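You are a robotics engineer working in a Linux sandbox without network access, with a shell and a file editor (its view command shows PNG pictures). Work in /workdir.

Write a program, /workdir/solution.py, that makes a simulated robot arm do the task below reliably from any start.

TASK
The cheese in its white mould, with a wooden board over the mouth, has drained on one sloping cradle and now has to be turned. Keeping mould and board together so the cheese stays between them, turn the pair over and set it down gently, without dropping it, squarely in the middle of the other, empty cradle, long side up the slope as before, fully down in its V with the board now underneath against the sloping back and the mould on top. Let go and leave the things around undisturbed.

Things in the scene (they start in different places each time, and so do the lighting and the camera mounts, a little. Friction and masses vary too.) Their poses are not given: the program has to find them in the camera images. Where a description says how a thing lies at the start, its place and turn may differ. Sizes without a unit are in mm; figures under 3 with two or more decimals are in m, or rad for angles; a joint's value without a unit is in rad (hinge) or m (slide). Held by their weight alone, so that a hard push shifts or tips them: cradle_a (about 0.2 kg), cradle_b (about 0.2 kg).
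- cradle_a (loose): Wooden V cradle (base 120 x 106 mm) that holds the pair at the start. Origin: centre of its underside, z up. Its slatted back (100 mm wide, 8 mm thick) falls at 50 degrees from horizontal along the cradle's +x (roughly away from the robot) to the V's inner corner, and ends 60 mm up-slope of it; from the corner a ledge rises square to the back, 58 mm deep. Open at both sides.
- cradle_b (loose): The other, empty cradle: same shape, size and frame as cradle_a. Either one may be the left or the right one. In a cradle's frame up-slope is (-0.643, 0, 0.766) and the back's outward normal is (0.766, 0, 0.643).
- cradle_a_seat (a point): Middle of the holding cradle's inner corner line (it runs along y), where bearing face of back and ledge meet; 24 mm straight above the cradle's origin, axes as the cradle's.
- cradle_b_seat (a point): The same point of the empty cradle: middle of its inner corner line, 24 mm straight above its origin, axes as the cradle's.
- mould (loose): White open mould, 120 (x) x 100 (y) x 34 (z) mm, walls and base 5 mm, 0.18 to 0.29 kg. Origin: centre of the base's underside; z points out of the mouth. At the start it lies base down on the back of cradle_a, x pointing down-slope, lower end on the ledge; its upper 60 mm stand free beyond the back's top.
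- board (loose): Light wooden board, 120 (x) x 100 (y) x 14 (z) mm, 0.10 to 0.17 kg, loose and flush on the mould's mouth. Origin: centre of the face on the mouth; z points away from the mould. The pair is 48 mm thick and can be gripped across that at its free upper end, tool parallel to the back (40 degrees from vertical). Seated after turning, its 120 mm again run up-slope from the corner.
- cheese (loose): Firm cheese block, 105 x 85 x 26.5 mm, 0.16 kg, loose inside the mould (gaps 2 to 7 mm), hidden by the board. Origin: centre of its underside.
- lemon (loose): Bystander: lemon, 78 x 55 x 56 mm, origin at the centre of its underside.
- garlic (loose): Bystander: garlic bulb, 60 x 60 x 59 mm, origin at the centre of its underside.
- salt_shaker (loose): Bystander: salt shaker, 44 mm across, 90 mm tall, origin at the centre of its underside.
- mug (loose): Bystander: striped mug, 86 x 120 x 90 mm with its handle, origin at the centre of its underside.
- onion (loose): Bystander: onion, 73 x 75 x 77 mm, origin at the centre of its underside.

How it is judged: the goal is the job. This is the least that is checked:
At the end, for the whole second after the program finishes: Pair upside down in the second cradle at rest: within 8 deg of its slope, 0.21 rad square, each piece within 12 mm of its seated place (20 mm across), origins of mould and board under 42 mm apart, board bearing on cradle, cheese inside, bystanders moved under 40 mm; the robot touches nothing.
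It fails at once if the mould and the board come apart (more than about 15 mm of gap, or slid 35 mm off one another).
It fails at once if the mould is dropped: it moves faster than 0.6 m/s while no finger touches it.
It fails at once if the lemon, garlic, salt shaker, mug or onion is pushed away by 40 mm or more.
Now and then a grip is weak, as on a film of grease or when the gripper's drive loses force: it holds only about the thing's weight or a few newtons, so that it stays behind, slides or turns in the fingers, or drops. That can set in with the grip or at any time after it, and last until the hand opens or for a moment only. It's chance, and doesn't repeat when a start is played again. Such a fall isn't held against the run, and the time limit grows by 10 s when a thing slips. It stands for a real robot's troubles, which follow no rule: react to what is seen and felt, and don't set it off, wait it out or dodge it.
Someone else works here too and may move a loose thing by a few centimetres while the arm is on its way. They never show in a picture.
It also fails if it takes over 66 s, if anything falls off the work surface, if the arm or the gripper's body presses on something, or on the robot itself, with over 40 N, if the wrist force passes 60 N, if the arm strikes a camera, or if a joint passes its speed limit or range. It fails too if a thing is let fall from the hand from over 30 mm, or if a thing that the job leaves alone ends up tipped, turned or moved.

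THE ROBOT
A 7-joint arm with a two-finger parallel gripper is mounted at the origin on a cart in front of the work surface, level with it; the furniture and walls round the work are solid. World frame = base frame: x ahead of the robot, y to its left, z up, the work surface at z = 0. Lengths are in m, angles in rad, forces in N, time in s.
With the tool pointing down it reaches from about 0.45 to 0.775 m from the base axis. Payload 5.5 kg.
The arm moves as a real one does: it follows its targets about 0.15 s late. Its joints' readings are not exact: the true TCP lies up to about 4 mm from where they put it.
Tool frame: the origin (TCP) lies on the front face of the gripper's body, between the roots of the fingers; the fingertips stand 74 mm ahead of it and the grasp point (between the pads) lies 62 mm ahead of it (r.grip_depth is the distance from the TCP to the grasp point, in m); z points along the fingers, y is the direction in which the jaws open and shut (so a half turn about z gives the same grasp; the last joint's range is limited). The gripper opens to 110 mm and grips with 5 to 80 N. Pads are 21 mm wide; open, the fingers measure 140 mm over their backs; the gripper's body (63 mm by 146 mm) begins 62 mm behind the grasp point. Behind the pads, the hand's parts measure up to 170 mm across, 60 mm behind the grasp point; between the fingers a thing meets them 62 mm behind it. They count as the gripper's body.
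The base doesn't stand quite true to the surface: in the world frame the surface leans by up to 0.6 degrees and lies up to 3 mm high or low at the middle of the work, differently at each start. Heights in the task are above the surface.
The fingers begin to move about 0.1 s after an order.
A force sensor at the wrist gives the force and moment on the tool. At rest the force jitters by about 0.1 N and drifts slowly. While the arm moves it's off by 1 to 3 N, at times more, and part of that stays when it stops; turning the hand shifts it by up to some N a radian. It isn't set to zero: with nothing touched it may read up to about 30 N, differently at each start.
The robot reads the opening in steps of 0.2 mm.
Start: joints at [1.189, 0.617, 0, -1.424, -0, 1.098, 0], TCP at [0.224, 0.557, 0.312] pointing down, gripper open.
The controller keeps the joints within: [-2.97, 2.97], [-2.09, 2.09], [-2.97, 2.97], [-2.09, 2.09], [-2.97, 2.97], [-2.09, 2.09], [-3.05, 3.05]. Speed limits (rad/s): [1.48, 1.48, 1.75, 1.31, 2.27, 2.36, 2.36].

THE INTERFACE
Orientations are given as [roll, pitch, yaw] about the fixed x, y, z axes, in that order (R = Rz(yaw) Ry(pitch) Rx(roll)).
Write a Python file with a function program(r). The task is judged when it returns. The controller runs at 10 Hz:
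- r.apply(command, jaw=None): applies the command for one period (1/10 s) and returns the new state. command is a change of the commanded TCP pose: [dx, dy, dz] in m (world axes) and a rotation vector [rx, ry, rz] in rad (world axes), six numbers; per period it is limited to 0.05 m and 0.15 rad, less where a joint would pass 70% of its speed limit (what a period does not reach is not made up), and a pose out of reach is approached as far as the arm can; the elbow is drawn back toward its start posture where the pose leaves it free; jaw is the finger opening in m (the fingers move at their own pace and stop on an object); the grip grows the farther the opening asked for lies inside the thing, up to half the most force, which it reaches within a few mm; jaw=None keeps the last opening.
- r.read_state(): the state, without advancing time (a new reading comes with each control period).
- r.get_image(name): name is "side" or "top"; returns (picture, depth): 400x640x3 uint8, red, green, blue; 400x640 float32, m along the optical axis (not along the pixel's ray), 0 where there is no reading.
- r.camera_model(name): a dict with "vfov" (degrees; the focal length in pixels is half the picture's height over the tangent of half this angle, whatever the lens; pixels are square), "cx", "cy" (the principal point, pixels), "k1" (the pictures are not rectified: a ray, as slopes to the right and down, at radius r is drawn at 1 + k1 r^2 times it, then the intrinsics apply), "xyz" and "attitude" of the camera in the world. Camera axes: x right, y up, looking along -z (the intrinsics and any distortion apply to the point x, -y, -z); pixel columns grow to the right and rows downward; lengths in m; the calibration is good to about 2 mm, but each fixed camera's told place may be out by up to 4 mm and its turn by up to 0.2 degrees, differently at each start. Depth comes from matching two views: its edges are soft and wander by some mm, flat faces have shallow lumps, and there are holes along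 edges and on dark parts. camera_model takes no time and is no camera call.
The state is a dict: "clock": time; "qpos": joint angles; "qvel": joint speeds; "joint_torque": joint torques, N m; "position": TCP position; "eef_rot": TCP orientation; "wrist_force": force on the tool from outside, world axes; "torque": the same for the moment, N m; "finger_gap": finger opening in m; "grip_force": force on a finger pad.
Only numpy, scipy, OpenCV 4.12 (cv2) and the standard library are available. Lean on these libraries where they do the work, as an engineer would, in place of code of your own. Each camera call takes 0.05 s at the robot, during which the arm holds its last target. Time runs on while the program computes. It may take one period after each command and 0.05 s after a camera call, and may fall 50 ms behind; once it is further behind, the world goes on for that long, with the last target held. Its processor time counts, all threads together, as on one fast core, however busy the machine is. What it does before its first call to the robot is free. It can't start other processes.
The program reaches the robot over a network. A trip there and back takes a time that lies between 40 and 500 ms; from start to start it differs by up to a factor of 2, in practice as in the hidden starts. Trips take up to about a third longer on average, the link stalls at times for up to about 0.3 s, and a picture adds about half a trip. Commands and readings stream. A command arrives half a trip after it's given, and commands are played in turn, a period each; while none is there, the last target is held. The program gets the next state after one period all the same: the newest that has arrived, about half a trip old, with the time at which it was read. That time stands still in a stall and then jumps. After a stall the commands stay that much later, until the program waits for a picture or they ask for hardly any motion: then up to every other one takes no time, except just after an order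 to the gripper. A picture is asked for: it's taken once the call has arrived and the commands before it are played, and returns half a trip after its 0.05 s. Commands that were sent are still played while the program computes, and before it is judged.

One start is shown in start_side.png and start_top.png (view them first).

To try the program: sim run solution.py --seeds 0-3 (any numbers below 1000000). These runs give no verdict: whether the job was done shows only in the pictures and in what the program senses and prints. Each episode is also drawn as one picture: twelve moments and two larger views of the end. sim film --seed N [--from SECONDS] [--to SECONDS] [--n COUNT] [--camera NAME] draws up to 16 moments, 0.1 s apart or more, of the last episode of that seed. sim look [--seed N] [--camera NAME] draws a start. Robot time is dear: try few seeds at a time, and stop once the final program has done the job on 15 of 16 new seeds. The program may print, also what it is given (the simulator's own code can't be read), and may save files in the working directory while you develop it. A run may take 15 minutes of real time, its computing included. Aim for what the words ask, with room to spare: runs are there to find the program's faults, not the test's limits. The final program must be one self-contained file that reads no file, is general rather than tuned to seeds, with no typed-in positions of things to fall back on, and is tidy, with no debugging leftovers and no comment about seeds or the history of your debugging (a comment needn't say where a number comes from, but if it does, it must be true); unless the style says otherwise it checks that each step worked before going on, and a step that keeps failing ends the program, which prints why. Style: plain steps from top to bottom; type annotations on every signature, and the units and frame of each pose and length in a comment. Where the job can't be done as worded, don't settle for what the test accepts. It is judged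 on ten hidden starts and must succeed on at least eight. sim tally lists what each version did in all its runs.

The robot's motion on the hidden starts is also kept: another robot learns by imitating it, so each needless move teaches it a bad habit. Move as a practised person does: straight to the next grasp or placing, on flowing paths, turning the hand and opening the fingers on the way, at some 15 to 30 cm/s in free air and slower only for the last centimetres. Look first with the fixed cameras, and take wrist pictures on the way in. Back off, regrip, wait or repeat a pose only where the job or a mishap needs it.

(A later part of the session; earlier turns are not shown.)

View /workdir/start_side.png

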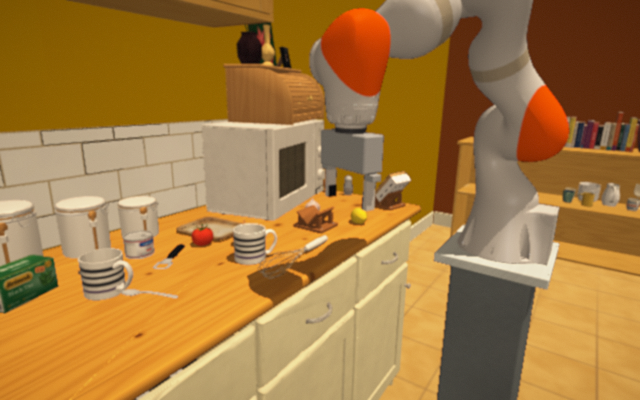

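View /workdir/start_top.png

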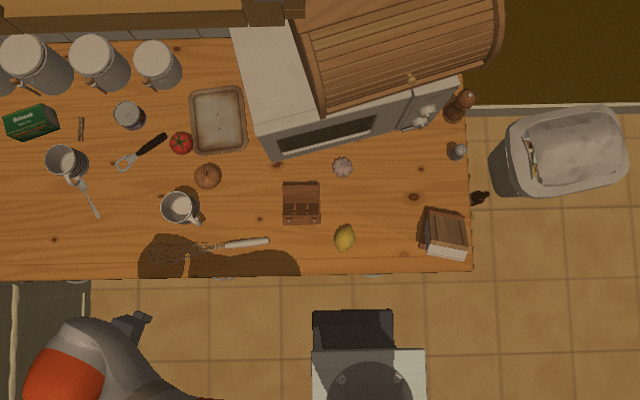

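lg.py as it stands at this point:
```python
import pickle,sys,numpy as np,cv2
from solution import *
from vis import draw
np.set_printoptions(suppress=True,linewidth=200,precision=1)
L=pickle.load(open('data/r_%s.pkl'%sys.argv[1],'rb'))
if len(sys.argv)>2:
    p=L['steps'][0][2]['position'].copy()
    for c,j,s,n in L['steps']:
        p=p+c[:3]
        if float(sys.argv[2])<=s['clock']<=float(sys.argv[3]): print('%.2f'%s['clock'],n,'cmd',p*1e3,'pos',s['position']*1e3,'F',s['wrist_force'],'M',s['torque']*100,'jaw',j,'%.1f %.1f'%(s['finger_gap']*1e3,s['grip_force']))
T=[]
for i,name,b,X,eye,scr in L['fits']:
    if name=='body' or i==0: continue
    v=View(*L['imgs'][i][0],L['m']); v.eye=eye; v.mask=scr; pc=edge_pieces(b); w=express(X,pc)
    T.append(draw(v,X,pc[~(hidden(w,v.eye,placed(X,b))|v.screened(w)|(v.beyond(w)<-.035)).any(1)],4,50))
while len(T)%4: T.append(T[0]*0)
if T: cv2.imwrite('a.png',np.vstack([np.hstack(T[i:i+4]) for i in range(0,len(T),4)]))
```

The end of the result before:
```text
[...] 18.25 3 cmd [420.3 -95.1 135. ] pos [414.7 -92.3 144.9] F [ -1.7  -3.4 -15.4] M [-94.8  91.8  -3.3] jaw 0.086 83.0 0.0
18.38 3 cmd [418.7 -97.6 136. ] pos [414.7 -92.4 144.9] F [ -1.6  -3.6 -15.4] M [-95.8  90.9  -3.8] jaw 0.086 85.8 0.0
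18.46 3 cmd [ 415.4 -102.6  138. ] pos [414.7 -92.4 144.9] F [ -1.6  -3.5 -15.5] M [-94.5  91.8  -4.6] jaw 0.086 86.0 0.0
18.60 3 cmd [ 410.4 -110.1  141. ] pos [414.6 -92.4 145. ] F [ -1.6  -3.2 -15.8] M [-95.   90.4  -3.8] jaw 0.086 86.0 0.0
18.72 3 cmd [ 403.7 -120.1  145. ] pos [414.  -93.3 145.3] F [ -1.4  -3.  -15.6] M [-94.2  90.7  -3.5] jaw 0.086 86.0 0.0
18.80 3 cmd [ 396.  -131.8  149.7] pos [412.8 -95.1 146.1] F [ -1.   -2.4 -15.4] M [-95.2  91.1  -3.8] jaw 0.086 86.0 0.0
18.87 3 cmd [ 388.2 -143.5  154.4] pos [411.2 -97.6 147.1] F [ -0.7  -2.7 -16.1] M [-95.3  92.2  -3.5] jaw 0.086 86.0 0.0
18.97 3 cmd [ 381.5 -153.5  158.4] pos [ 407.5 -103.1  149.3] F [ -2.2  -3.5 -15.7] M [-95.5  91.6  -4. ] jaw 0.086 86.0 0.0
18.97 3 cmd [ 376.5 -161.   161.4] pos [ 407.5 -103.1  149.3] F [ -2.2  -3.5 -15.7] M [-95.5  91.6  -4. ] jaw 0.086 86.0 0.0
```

```bash
cd /workdir; python3 - <<'E'
import pickle,numpy as np
np.set_printoptions(suppress=True,linewidth=200,precision=2)
L=pickle.load(open('data/r_428330.pkl','rb')); p=L['steps'][0][2]['position'].copy()
for c,j,s,n in L['steps']:
    p=p+c[:3]
    if 2<s['clock']<12: print('%.2f'%s['clock'],n,(p*1e3).round(),(s['position']*1e3).round(),s['qpos'],(s['qvel']/[1.48,1.48,1.75,1.31,2.27,2.36,2.36]),s['wrist_force'].round(1),round(s['grip_force']))
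for im,s in L['imgs']: print(s['clock'],s['position']*1e3,s['qvel'])
E
python3 lg.py 428330
```

View /workdir/a.png

```text
2.05 1 [467. 330. 264.] [382. 412. 286.] [ 1.02  0.87 -0.19 -1.17 -0.14  1.69  0.05] [-0.18  0.29 -0.13  0.28 -0.1   0.26 -0.  ] [ -0.3  -4.5 -14.2] 0
2.14 1 [485. 313. 260.] [400. 395. 281.] [ 0.99  0.91 -0.21 -1.14 -0.16  1.75  0.05] [-0.19  0.3  -0.13  0.3  -0.1   0.25 -0.01] [ -0.9  -3.6 -14.2] 0
2.26 1 [502. 295. 255.] [423. 374. 276.] [ 0.96  0.97 -0.24 -1.09 -0.19  1.82  0.04] [-0.2   0.31 -0.13  0.32 -0.11  0.24 -0.02] [ -0.6  -3.6 -14.4] 0
2.36 1 [518. 280. 248.] [442. 356. 271.] [ 0.93  1.01 -0.26 -1.05 -0.21  1.87  0.04] [-0.2   0.33 -0.13  0.34 -0.11  0.23 -0.03] [ -0.6  -2.8 -14.7] 0
2.46 1 [530. 266. 238.] [460. 338. 266.] [ 0.9   1.06 -0.28 -1.   -0.24  1.93  0.03] [-0.21  0.33 -0.14  0.37 -0.11  0.22 -0.04] [ -1.5  -4.4 -15.3] 0
2.56 1 [540. 256. 225.] [478. 320. 262.] [ 0.87  1.11 -0.31 -0.95 -0.26  1.98  0.02] [-0.21  0.34 -0.15  0.39 -0.11  0.22 -0.05] [ -0.4  -3.7 -13.4] 0
2.66 1 [546. 250. 211.] [496. 303. 256.] [ 0.84  1.16 -0.34 -0.9  -0.28  2.03  0.01] [-0.17  0.36 -0.23  0.41 -0.06  0.2  -0.08] [ -1.6  -3.3 -15.3] 0
2.76 1 [549. 246. 198.] [511. 287. 250.] [ 0.82  1.22 -0.39 -0.85 -0.28  2.07 -0.02] [-0.03  0.34 -0.44  0.3   0.11  0.11 -0.15] [  1.9  -3.4 -16.7] 0
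2.86 1 [550. 245. 189.] [519. 276. 244.] [ 0.83  1.26 -0.49 -0.82 -0.24  2.08 -0.06] [ 0.12  0.3  -0.62  0.16  0.27  0.04 -0.2 ] [ -0.3  -3.8 -15. ] 0
2.93 1 [550. 245. 183.] [522. 270. 239.] [ 0.85  1.3  -0.58 -0.81 -0.19  2.09 -0.1 ] [ 0.14  0.32 -0.67  0.14  0.32  0.02 -0.21] [ -0.8  -2.7 -14.1] 0
3.04 1 [550. 245. 181.] [527. 263. 229.] [ 0.87  1.35 -0.7  -0.79 -0.1   2.09 -0.15] [ 0.09  0.33 -0.56  0.14  0.29  0.01 -0.15] [  0.4  -5.  -13.7] 0
3.77 2 [550. 245. 180.] [533. 255. 193.] [ 0.87  1.45 -0.8  -0.74 -0.01  2.09 -0.16] [-0.  0.  0.  0.  0. -0. -0.] [ -0.5  -3.9 -14.1] 0
3.88 2 [551. 244. 178.] [533. 255. 193.] [ 0.87  1.45 -0.8  -0.74 -0.01  2.09 -0.16] [-0.  0. -0. -0.  0. -0. -0.] [ -0.4  -3.8 -14. ] 0
3.97 2 [553. 241. 174.] [533. 255. 193.] [ 0.87  1.45 -0.8  -0.74 -0.01  2.09 -0.16] [ 0.  0. -0.  0. -0. -0. -0.] [ -0.6  -4.  -14. ] 0
4.08 2 [556. 237. 168.] [534. 255. 193.] [ 0.87  1.45 -0.8  -0.74 -0.01  2.09 -0.16] [-0.  0. -0.  0.  0. -0. -0.] [ -0.2  -4.1 -14. ] 0
4.15 2 [560. 232. 160.] [534. 255. 193.] [ 0.87  1.45 -0.8  -0.74 -0.01  2.09 -0.16] [-0.01  0.01 -0.    0.    0.   -0.01 -0.  ] [ -0.9  -3.6 -13.7] 0
4.21 2 [565. 227. 152.] [534. 254. 192.] [ 0.87  1.45 -0.8  -0.74 -0.01  2.09 -0.16] [-0.01  0.02  0.    0.01  0.   -0.01  0.  ] [ -1.   -3.  -13.4] 0
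4.37 2 [570. 222. 143.] [536. 251. 186.] [ 0.86  1.46 -0.8  -0.74 -0.01  2.08 -0.16] [-0.04  0.05  0.    0.04  0.   -0.03  0.  ] [ -1.3  -3.2 -13.9] 0
4.46 2 [575. 218. 136.] [539. 248. 181.] [ 0.85  1.47 -0.8  -0.73 -0.01  2.07 -0.16] [-0.06  0.08  0.01  0.07  0.   -0.03  0.  ] [ -1.1  -2.6 -13.6] 0
4.58 2 [578. 215. 131.] [543. 243. 173.] [ 0.84  1.48 -0.79 -0.72 -0.01  2.06 -0.16] [-0.08  0.1   0.01  0.11  0.   -0.03  0.  ] [ -0.6  -2.7 -13.8] 0
4.67 2 [581. 213. 127.] [548. 238. 165.] [ 0.83  1.5  -0.79 -0.7  -0.01  2.06 -0.16] [-0.1   0.11  0.01  0.14  0.   -0.02  0.  ] [ -0.7  -3.7 -13.4] 0
4.73 2 [582. 212. 126.] [551. 235. 160.] [ 0.82  1.51 -0.79 -0.69 -0.01  2.05 -0.16] [-0.1   0.12  0.    0.16  0.   -0.01  0.  ] [  0.5  -4.  -13.5] 0
4.73 2 [582. 212. 125.] [551. 235. 160.] [ 0.82  1.51 -0.79 -0.69 -0.01  2.05 -0.16] [-0.1   0.12  0.    0.16  0.   -0.01  0.  ] [  0.5  -4.  -13.5] 0
4.95 2 [582. 212. 125.] [560. 226. 146.] [ 0.79  1.54 -0.79 -0.65 -0.01  2.05 -0.16] [-0.07  0.08  0.    0.13  0.    0.    0.  ] [ -0.4  -3.8 -15.3] 0
5.08 2 [582. 212. 125.] [563. 224. 141.] [ 0.78  1.55 -0.79 -0.63 -0.01  2.05 -0.16] [-0.03  0.03  0.    0.05  0.    0.    0.  ] [ -0.2  -4.  -15.3] 0
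5.17 2 [582. 212. 125.] [564. 223. 139.] [ 0.77  1.56 -0.79 -0.63 -0.01  2.05 -0.16] [-0.02  0.03  0.    0.05  0.    0.    0.  ] [ -0.5  -3.7 -14.6] 0
5.28 2 [582. 212. 125.] [565. 222. 138.] [ 0.77  1.56 -0.79 -0.62 -0.01  2.05 -0.16] [-0.02  0.02 -0.    0.03  0.    0.    0.  ] [ -0.5  -3.8 -14.4] 0
5.38 2 [582. 212. 125.] [566. 222. 137.] [ 0.77  1.56 -0.79 -0.62 -0.01  2.05 -0.16] [-0.01  0.    0.    0.01  0.    0.   -0.  ] [ -0.9  -3.3 -14.4] 0
5.47 2 [582. 212. 125.] [566. 222. 138.] [ 0.77  1.56 -0.79 -0.62 -0.01  2.06 -0.16] [-0. -0. -0.  0.  0.  0.  0.] [ 2.9 -5.5  2.2] 40
5.57 2 [582. 212. 125.] [566. 222. 138.] [ 0.77  1.56 -0.79 -0.62 -0.01  2.06 -0.16] [ 0.  0. -0.  0.  0. -0. -0.] [ 2.7 -6.3  3.6] 40
5.67 2 [582. 212. 125.] [566. 222. 138.] [ 0.77  1.56 -0.79 -0.62 -0.01  2.06 -0.16] [-0. -0. -0.  0.  0.  0. -0.] [ 2.5 -6.4  3.7] 40
5.73 2 [582. 212. 125.] [566. 222. 138.] [ 0.77  1.56 -0.79 -0.62 -0.01  2.06 -0.16] [ 0. -0.  0.  0. -0. -0. -0.] [ 2.5 -6.2  3.8] 40
5.83 2 [582. 212. 125.] [566. 222. 138.] [ 0.77  1.56 -0.79 -0.62 -0.01  2.06 -0.16] [ 0. -0.  0. -0.  0. -0.  0.] [ 2.5 -6.3  3.9] 40
5.97 2 [582. 212. 125.] [566. 222. 138.] [ 0.77  1.56 -0.79 -0.62 -0.01  2.06 -0.16] [ 0. -0.  0. -0. -0. -0. -0.] [ 2.5 -6.3  3.8] 40
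6.07 2 [582. 212. 125.] [566. 222. 138.] [ 0.77  1.56 -0.79 -0.62 -0.01  2.06 -0.16] [-0. -0.  0. -0.  0. -0. -0.] [ 2.5 -6.2  3.8] 40
6.17 2 [582. 212. 125.] [566. 222. 138.] [ 0.77  1.56 -0.79 -0.62 -0.01  2.06 -0.16] [-0. -0.  0.  0. -0.  0.  0.] [ 2.5 -6.2  4. ] 40
6.26 2 [582. 212. 125.] [566. 222. 138.] [ 0.77  1.56 -0.79 -0.62 -0.01  2.06 -0.16] [-0.  0.  0. -0. -0.  0. -0.] [ 2.7 -6.4  3.9] 40
6.37 2 [582. 212. 125.] [566. 222. 138.] [ 0.77  1.56 -0.79 -0.62 -0.01  2.06 -0.16] [-0.  0.  0.  0. -0. -0. -0.] [ 2.5 -6.3  3.9] 40
6.46 2 [582. 212. 125.] [566. 222. 138.] [ 0.77  1.56 -0.79 -0.62 -0.01  2.06 -0.16] [ 0. -0. -0. -0. -0. -0. -0.] [ 2.4 -6.3  3.8] 40
6.56 2 [582. 212. 125.] [566. 222. 138.] [ 0.77  1.56 -0.79 -0.62 -0.01  2.06 -0.16] [ 0. -0.  0.  0. -0. -0. -0.] [ 2.5 -6.3  3.8] 40
6.67 2 [582. 212. 125.] [566. 222. 138.] [ 0.77  1.56 -0.79 -0.62 -0.01  2.06 -0.16] [ 0.  0. -0.  0.  0.  0.  0.] [ 2.5 -6.2  3.7] 40
6.77 2 [582. 212. 125.] [566. 222. 138.] [ 0.77  1.56 -0.79 -0.62 -0.01  2.06 -0.16] [-0.  0. -0.  0.  0. -0. -0.] [ 2.6 -6.2  3.7] 40
6.87 2 [582. 212. 125.] [566. 222. 138.] [ 0.77  1.56 -0.79 -0.62 -0.01  2.06 -0.16] [ 0. -0.  0. -0. -0.  0.  0.] [ 2.5 -6.4  3.9] 40
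6.95 2 [582. 212. 126.] [566. 222. 138.] [ 0.77  1.56 -0.79 -0.62 -0.01  2.06 -0.16] [-0.  0.  0.  0.  0.  0.  0.] [ 2.6 -6.3  3.6] 40
7.03 2 [581. 213. 127.] [566. 222. 138.] [ 0.77  1.56 -0.79 -0.62 -0.01  2.06 -0.16] [-0. -0. -0. -0. -0.  0. -0.] [ 2.6 -6.1  3.7] 40
7.16 2 [580. 214. 131.] [566. 222. 138.] [ 0.77  1.56 -0.79 -0.62 -0.01  2.06 -0.16] [ 0.  0. -0. -0.  0. -0.  0.] [ 2.3 -6.3  3.7] 40
7.25 2 [577. 216. 136.] [566. 222. 138.] [ 0.77  1.56 -0.79 -0.62 -0.01  2.06 -0.16] [ 0.   -0.    0.   -0.01  0.   -0.   -0.  ] [ 3.1 -6.5  1.5] 40
7.37 2 [573. 220. 145.] [566. 222. 139.] [ 0.77  1.56 -0.79 -0.62 -0.01  2.06 -0.16] [ 0.01 -0.02  0.   -0.03  0.   -0.   -0.  ] [ 3.  -5.7 -3. ] 39
7.47 2 [568. 224. 156.] [565. 223. 140.] [ 0.77  1.55 -0.79 -0.63 -0.01  2.05 -0.16] [ 0.03 -0.04 -0.   -0.06 -0.   -0.   -0.  ] [ 2.8 -6.5 -5.4] 39
7.58 2 [561. 227. 168.] [563. 224. 144.] [ 0.78  1.55 -0.79 -0.64 -0.01  2.05 -0.16] [ 0.05 -0.07 -0.   -0.1  -0.   -0.   -0.01] [  2.2  -6.5 -10. ] 39
7.67 2 [555. 228. 179.] [560. 226. 149.] [ 0.79  1.54 -0.79 -0.65 -0.01  2.05 -0.16] [ 0.08 -0.1  -0.01 -0.14 -0.01 -0.   -0.01] [  1.3  -4.9 -19.1] 40
7.78 2 [548. 227. 191.] [557. 229. 156.] [ 0.8   1.52 -0.79 -0.67 -0.01  2.05 -0.16] [ 0.1  -0.14 -0.01 -0.19 -0.01 -0.   -0.01] [ -0.8  -2.9 -21.5] 40
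7.88 2 [541. 224. 200.] [552. 233. 167.] [ 0.82  1.5  -0.8  -0.7  -0.01  2.05 -0.17] [ 0.12 -0.17 -0.01 -0.24  0.   -0.01 -0.  ] [ -0.8  -4.3 -20.3] 40
7.97 2 [534. 219. 209.] [546. 236. 178.] [ 0.84  1.47 -0.8  -0.74 -0.01  2.05 -0.16] [ 0.12 -0.2  -0.01 -0.29  0.02 -0.02  0.02] [ -0.9  -3.4 -19.8] 40
8.07 2 [528. 212. 217.] [539. 237. 190.] [ 0.85  1.44 -0.8  -0.78 -0.01  2.04 -0.16] [ 0.11 -0.23 -0.01 -0.33  0.04 -0.03  0.04] [ -1.2  -2.7 -18.8] 40
8.17 2 [523. 204. 224.] [533. 237. 200.] [ 0.86  1.4  -0.8  -0.82  0.    2.03 -0.14] [ 0.07 -0.26  0.05 -0.36  0.03 -0.05  0.08] [ -0.2  -4.  -20. ] 40
8.23 2 [517. 195. 231.] [529. 236. 206.] [ 0.87  1.38 -0.79 -0.85  0.01  2.02 -0.13] [ 0.04 -0.22  0.07 -0.29  0.02 -0.05  0.08] [ -1.2  -3.7 -17.8] 40
8.35 2 [512. 184. 238.] [522. 232. 215.] [ 0.87  1.34 -0.77 -0.9   0.01  2.01 -0.1 ] [-0.   -0.28  0.1  -0.35  0.04 -0.08  0.13] [ -0.5  -2.4 -20.3] 40
8.47 2 [508. 172. 245.] [515. 225. 225.] [ 0.87  1.28 -0.75 -0.96  0.03  1.98 -0.06] [-0.04 -0.32  0.11 -0.39  0.07 -0.11  0.16] [  0.7  -4.2 -19.3] 40
8.57 2 [503. 160. 251.] [509. 218. 232.] [ 0.86  1.23 -0.73 -1.01  0.05  1.95 -0.02] [-0.08 -0.34  0.11 -0.4   0.09 -0.12  0.17] [ -0.3  -3.9 -21.3] 40
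8.68 2 [497. 148. 256.] [504. 209. 240.] [ 0.85  1.18 -0.71 -1.06  0.07  1.92  0.02] [-0.11 -0.36  0.11 -0.42  0.11 -0.14  0.17] [ -0.3  -2.4 -19.8] 40
8.77 2 [493. 135. 261.] [499. 200. 246.] [ 0.83  1.13 -0.69 -1.12  0.09  1.89  0.06] [-0.14 -0.37  0.1  -0.43  0.13 -0.16  0.16] [ -0.6  -3.3 -20.7] 40
8.82 2 [488. 123. 265.] [496. 193. 250.] [ 0.82  1.1  -0.68 -1.15  0.11  1.87  0.08] [-0.15 -0.38  0.1  -0.43  0.13 -0.17  0.16] [ -1.   -4.2 -20. ] 40
8.96 2 [483. 110. 268.] [490. 178. 259.] [ 0.78  1.02 -0.66 -1.22  0.15  1.81  0.12] [-0.18 -0.39  0.09 -0.44  0.14 -0.19  0.14] [ -2.5  -4.2 -20.4] 40
9.07 2 [478.  97. 271.] [484. 163. 266.] [ 0.75  0.95 -0.64 -1.29  0.19  1.76  0.16] [-0.2  -0.38  0.09 -0.44  0.14 -0.2   0.11] [ -1.2  -4.3 -19.9] 40
9.12 2 [473.  84. 273.] [481. 157. 268.] [ 0.74  0.93 -0.63 -1.32  0.2   1.73  0.17] [-0.21 -0.38  0.09 -0.44  0.14 -0.2   0.1 ] [ -0.2  -5.3 -20.3] 40
9.28 2 [467.  71. 274.] [474. 138. 275.] [ 0.68  0.84 -0.61 -1.4   0.25  1.66  0.2 ] [-0.25 -0.36  0.09 -0.42  0.14 -0.2   0.06] [ -0.5  -4.3 -20.6] 40
9.38 2 [462.  58. 275.] [469. 125. 279.] [ 0.64  0.79 -0.59 -1.46  0.28  1.61  0.21] [-0.28 -0.34  0.1  -0.41  0.15 -0.2   0.03] [ -0.7  -4.1 -19.2] 40
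9.47 2 [457.  45. 275.] [464. 113. 282.] [ 0.6   0.74 -0.58 -1.51  0.32  1.56  0.22] [-0.3  -0.32  0.1  -0.41  0.15 -0.2   0.01] [  0.1  -3.8 -20. ] 40
9.52 2 [452.  32. 274.] [462. 107. 283.] [ 0.58  0.72 -0.57 -1.54  0.33  1.54  0.22] [-0.31 -0.32  0.1  -0.4   0.16 -0.2  -0.  ] [ -1.3  -5.3 -20.9] 40
9.62 2 [447.  20. 272.] [457.  94. 285.] [ 0.54  0.68 -0.55 -1.59  0.37  1.5   0.21] [-0.33 -0.3   0.1  -0.4   0.17 -0.2  -0.03] [ -1.4  -4.7 -20.7] 40
9.78 2 [442.   7. 269.] [448.  74. 287.] [ 0.45  0.61 -0.52 -1.67  0.43  1.43  0.19] [-0.38 -0.26  0.11 -0.38  0.19 -0.18 -0.08] [ -1.4  -5.1 -20.3] 40
9.88 2 [437.  -5. 266.] [443.  61. 287.] [ 0.39  0.58 -0.5  -1.72  0.48  1.38  0.17] [-0.41 -0.22  0.11 -0.37  0.21 -0.17 -0.11] [ -1.7  -3.6 -20.6] 40
9.97 2 [432. -16. 262.] [438.  48. 286.] [ 0.33  0.55 -0.48 -1.77  0.53  1.35  0.14] [-0.44 -0.18  0.12 -0.36  0.24 -0.15 -0.14] [ -0.9  -5.1 -19. ] 40
10.02 2 [428. -27. 257.] [436.  43. 286.] [ 0.3   0.54 -0.48 -1.79  0.55  1.33  0.13] [-0.45 -0.17  0.12 -0.35  0.24 -0.14 -0.15] [ -2.2  -3.3 -18.9] 40
10.15 2 [424. -38. 251.] [429.  26. 283.] [ 0.21  0.51 -0.45 -1.85  0.63  1.29  0.07] [-0.48 -0.12  0.12 -0.33  0.27 -0.11 -0.19] [ -1.9  -4.2 -20.6] 40
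10.27 2 [422. -48. 244.] [423.  12. 280.] [ 0.13  0.49 -0.42 -1.9   0.71  1.27  0.01] [-0.48 -0.06  0.1  -0.31  0.3  -0.07 -0.23] [ -1.1  -5.2 -19.9] 40
10.38 2 [419. -58. 236.] [417.  -0. 276.] [ 0.05  0.49 -0.41 -1.94  0.78  1.26 -0.05] [-0.43  0.01  0.05 -0.29  0.33 -0.03 -0.26] [ -2.5  -4.7 -19.7] 40
10.46 2 [418. -67. 227.] [414. -10. 272.] [ 0.    0.49 -0.4  -1.97  0.85  1.25 -0.1 ] [-0.41  0.06  0.03 -0.27  0.34  0.   -0.28] [ -2.1  -4.1 -19.6] 40
10.54 2 [417. -76. 218.] [411. -19. 267.] [-0.05  0.5  -0.4  -2.    0.91  1.26 -0.16] [-0.42  0.1   0.04 -0.24  0.34  0.03 -0.28] [ -1.7  -3.6 -21.1] 40
10.68 2 [416. -83. 208.] [406. -33. 259.] [-0.14  0.53 -0.37 -2.04  1.01  1.27 -0.24] [-0.5   0.16  0.14 -0.21  0.32  0.05 -0.26] [ -1.1  -3.2 -21.2] 40
10.78 2 [416. -89. 200.] [404. -43. 251.] [-0.21  0.56 -0.35 -2.06  1.09  1.28 -0.3 ] [-0.51  0.21  0.17 -0.17  0.31  0.06 -0.25] [ -1.4  -4.  -20.5] 40
10.86 2 [417. -93. 193.] [402. -51. 244.] [-0.28  0.58 -0.32 -2.08  1.14  1.3  -0.35] [-0.48  0.26  0.16 -0.13  0.31  0.09 -0.24] [ -3.2  -4.1 -19.5] 40
10.97 2 [418. -96. 188.] [403. -63. 234.] [-0.35  0.64 -0.29 -2.09  1.22  1.33 -0.42] [-0.38  0.34  0.11 -0.03  0.3   0.14 -0.21] [ -2.   -3.4 -19.9] 40
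11.03 2 [418. -97. 186.] [404. -68. 228.] [-0.38  0.67 -0.28 -2.09  1.26  1.35 -0.44] [-0.35  0.35  0.1  -0.01  0.29  0.15 -0.19] [ -2.2  -3.8 -20.7] 40
11.11 2 [418. -98. 185.] [406. -75. 221.] [-0.42  0.71 -0.27 -2.09  1.31  1.38 -0.48] [-0.3   0.33  0.1  -0.    0.26  0.14 -0.17] [ -3.9  -3.6 -20.4] 40
11.78 3 [418. -98. 185.] [410. -94. 196.] [-0.54  0.83 -0.2  -2.09  1.45  1.45 -0.57] [-0.  0.  0.  0.  0.  0. -0.] [ -1.6  -3.5 -20.9] 40
11.92 3 [419. -97. 183.] [410. -94. 196.] [-0.54  0.84 -0.2  -2.09  1.45  1.45 -0.57] [-0. -0.  0.  0.  0.  0. -0.] [ -1.8  -3.4 -20.7] 40
0.3167 [223.51 556.71 311.51] [ 0. -0.  0. -0.  0. -0.  0.]
3.5167 [533.34 255.39 194.09] [-0.    0.02  0.    0.01  0.01 -0.01  0.01]
11.6417 [410.21 -94.04 196.15] [-0.02  0.02  0.02 -0.    0.03  0.01 -0.02]
19.975 [ 364.92 -167.24  174.99] [-0.01 -0.    0.    0.   -0.01  0.    0.  ]
```

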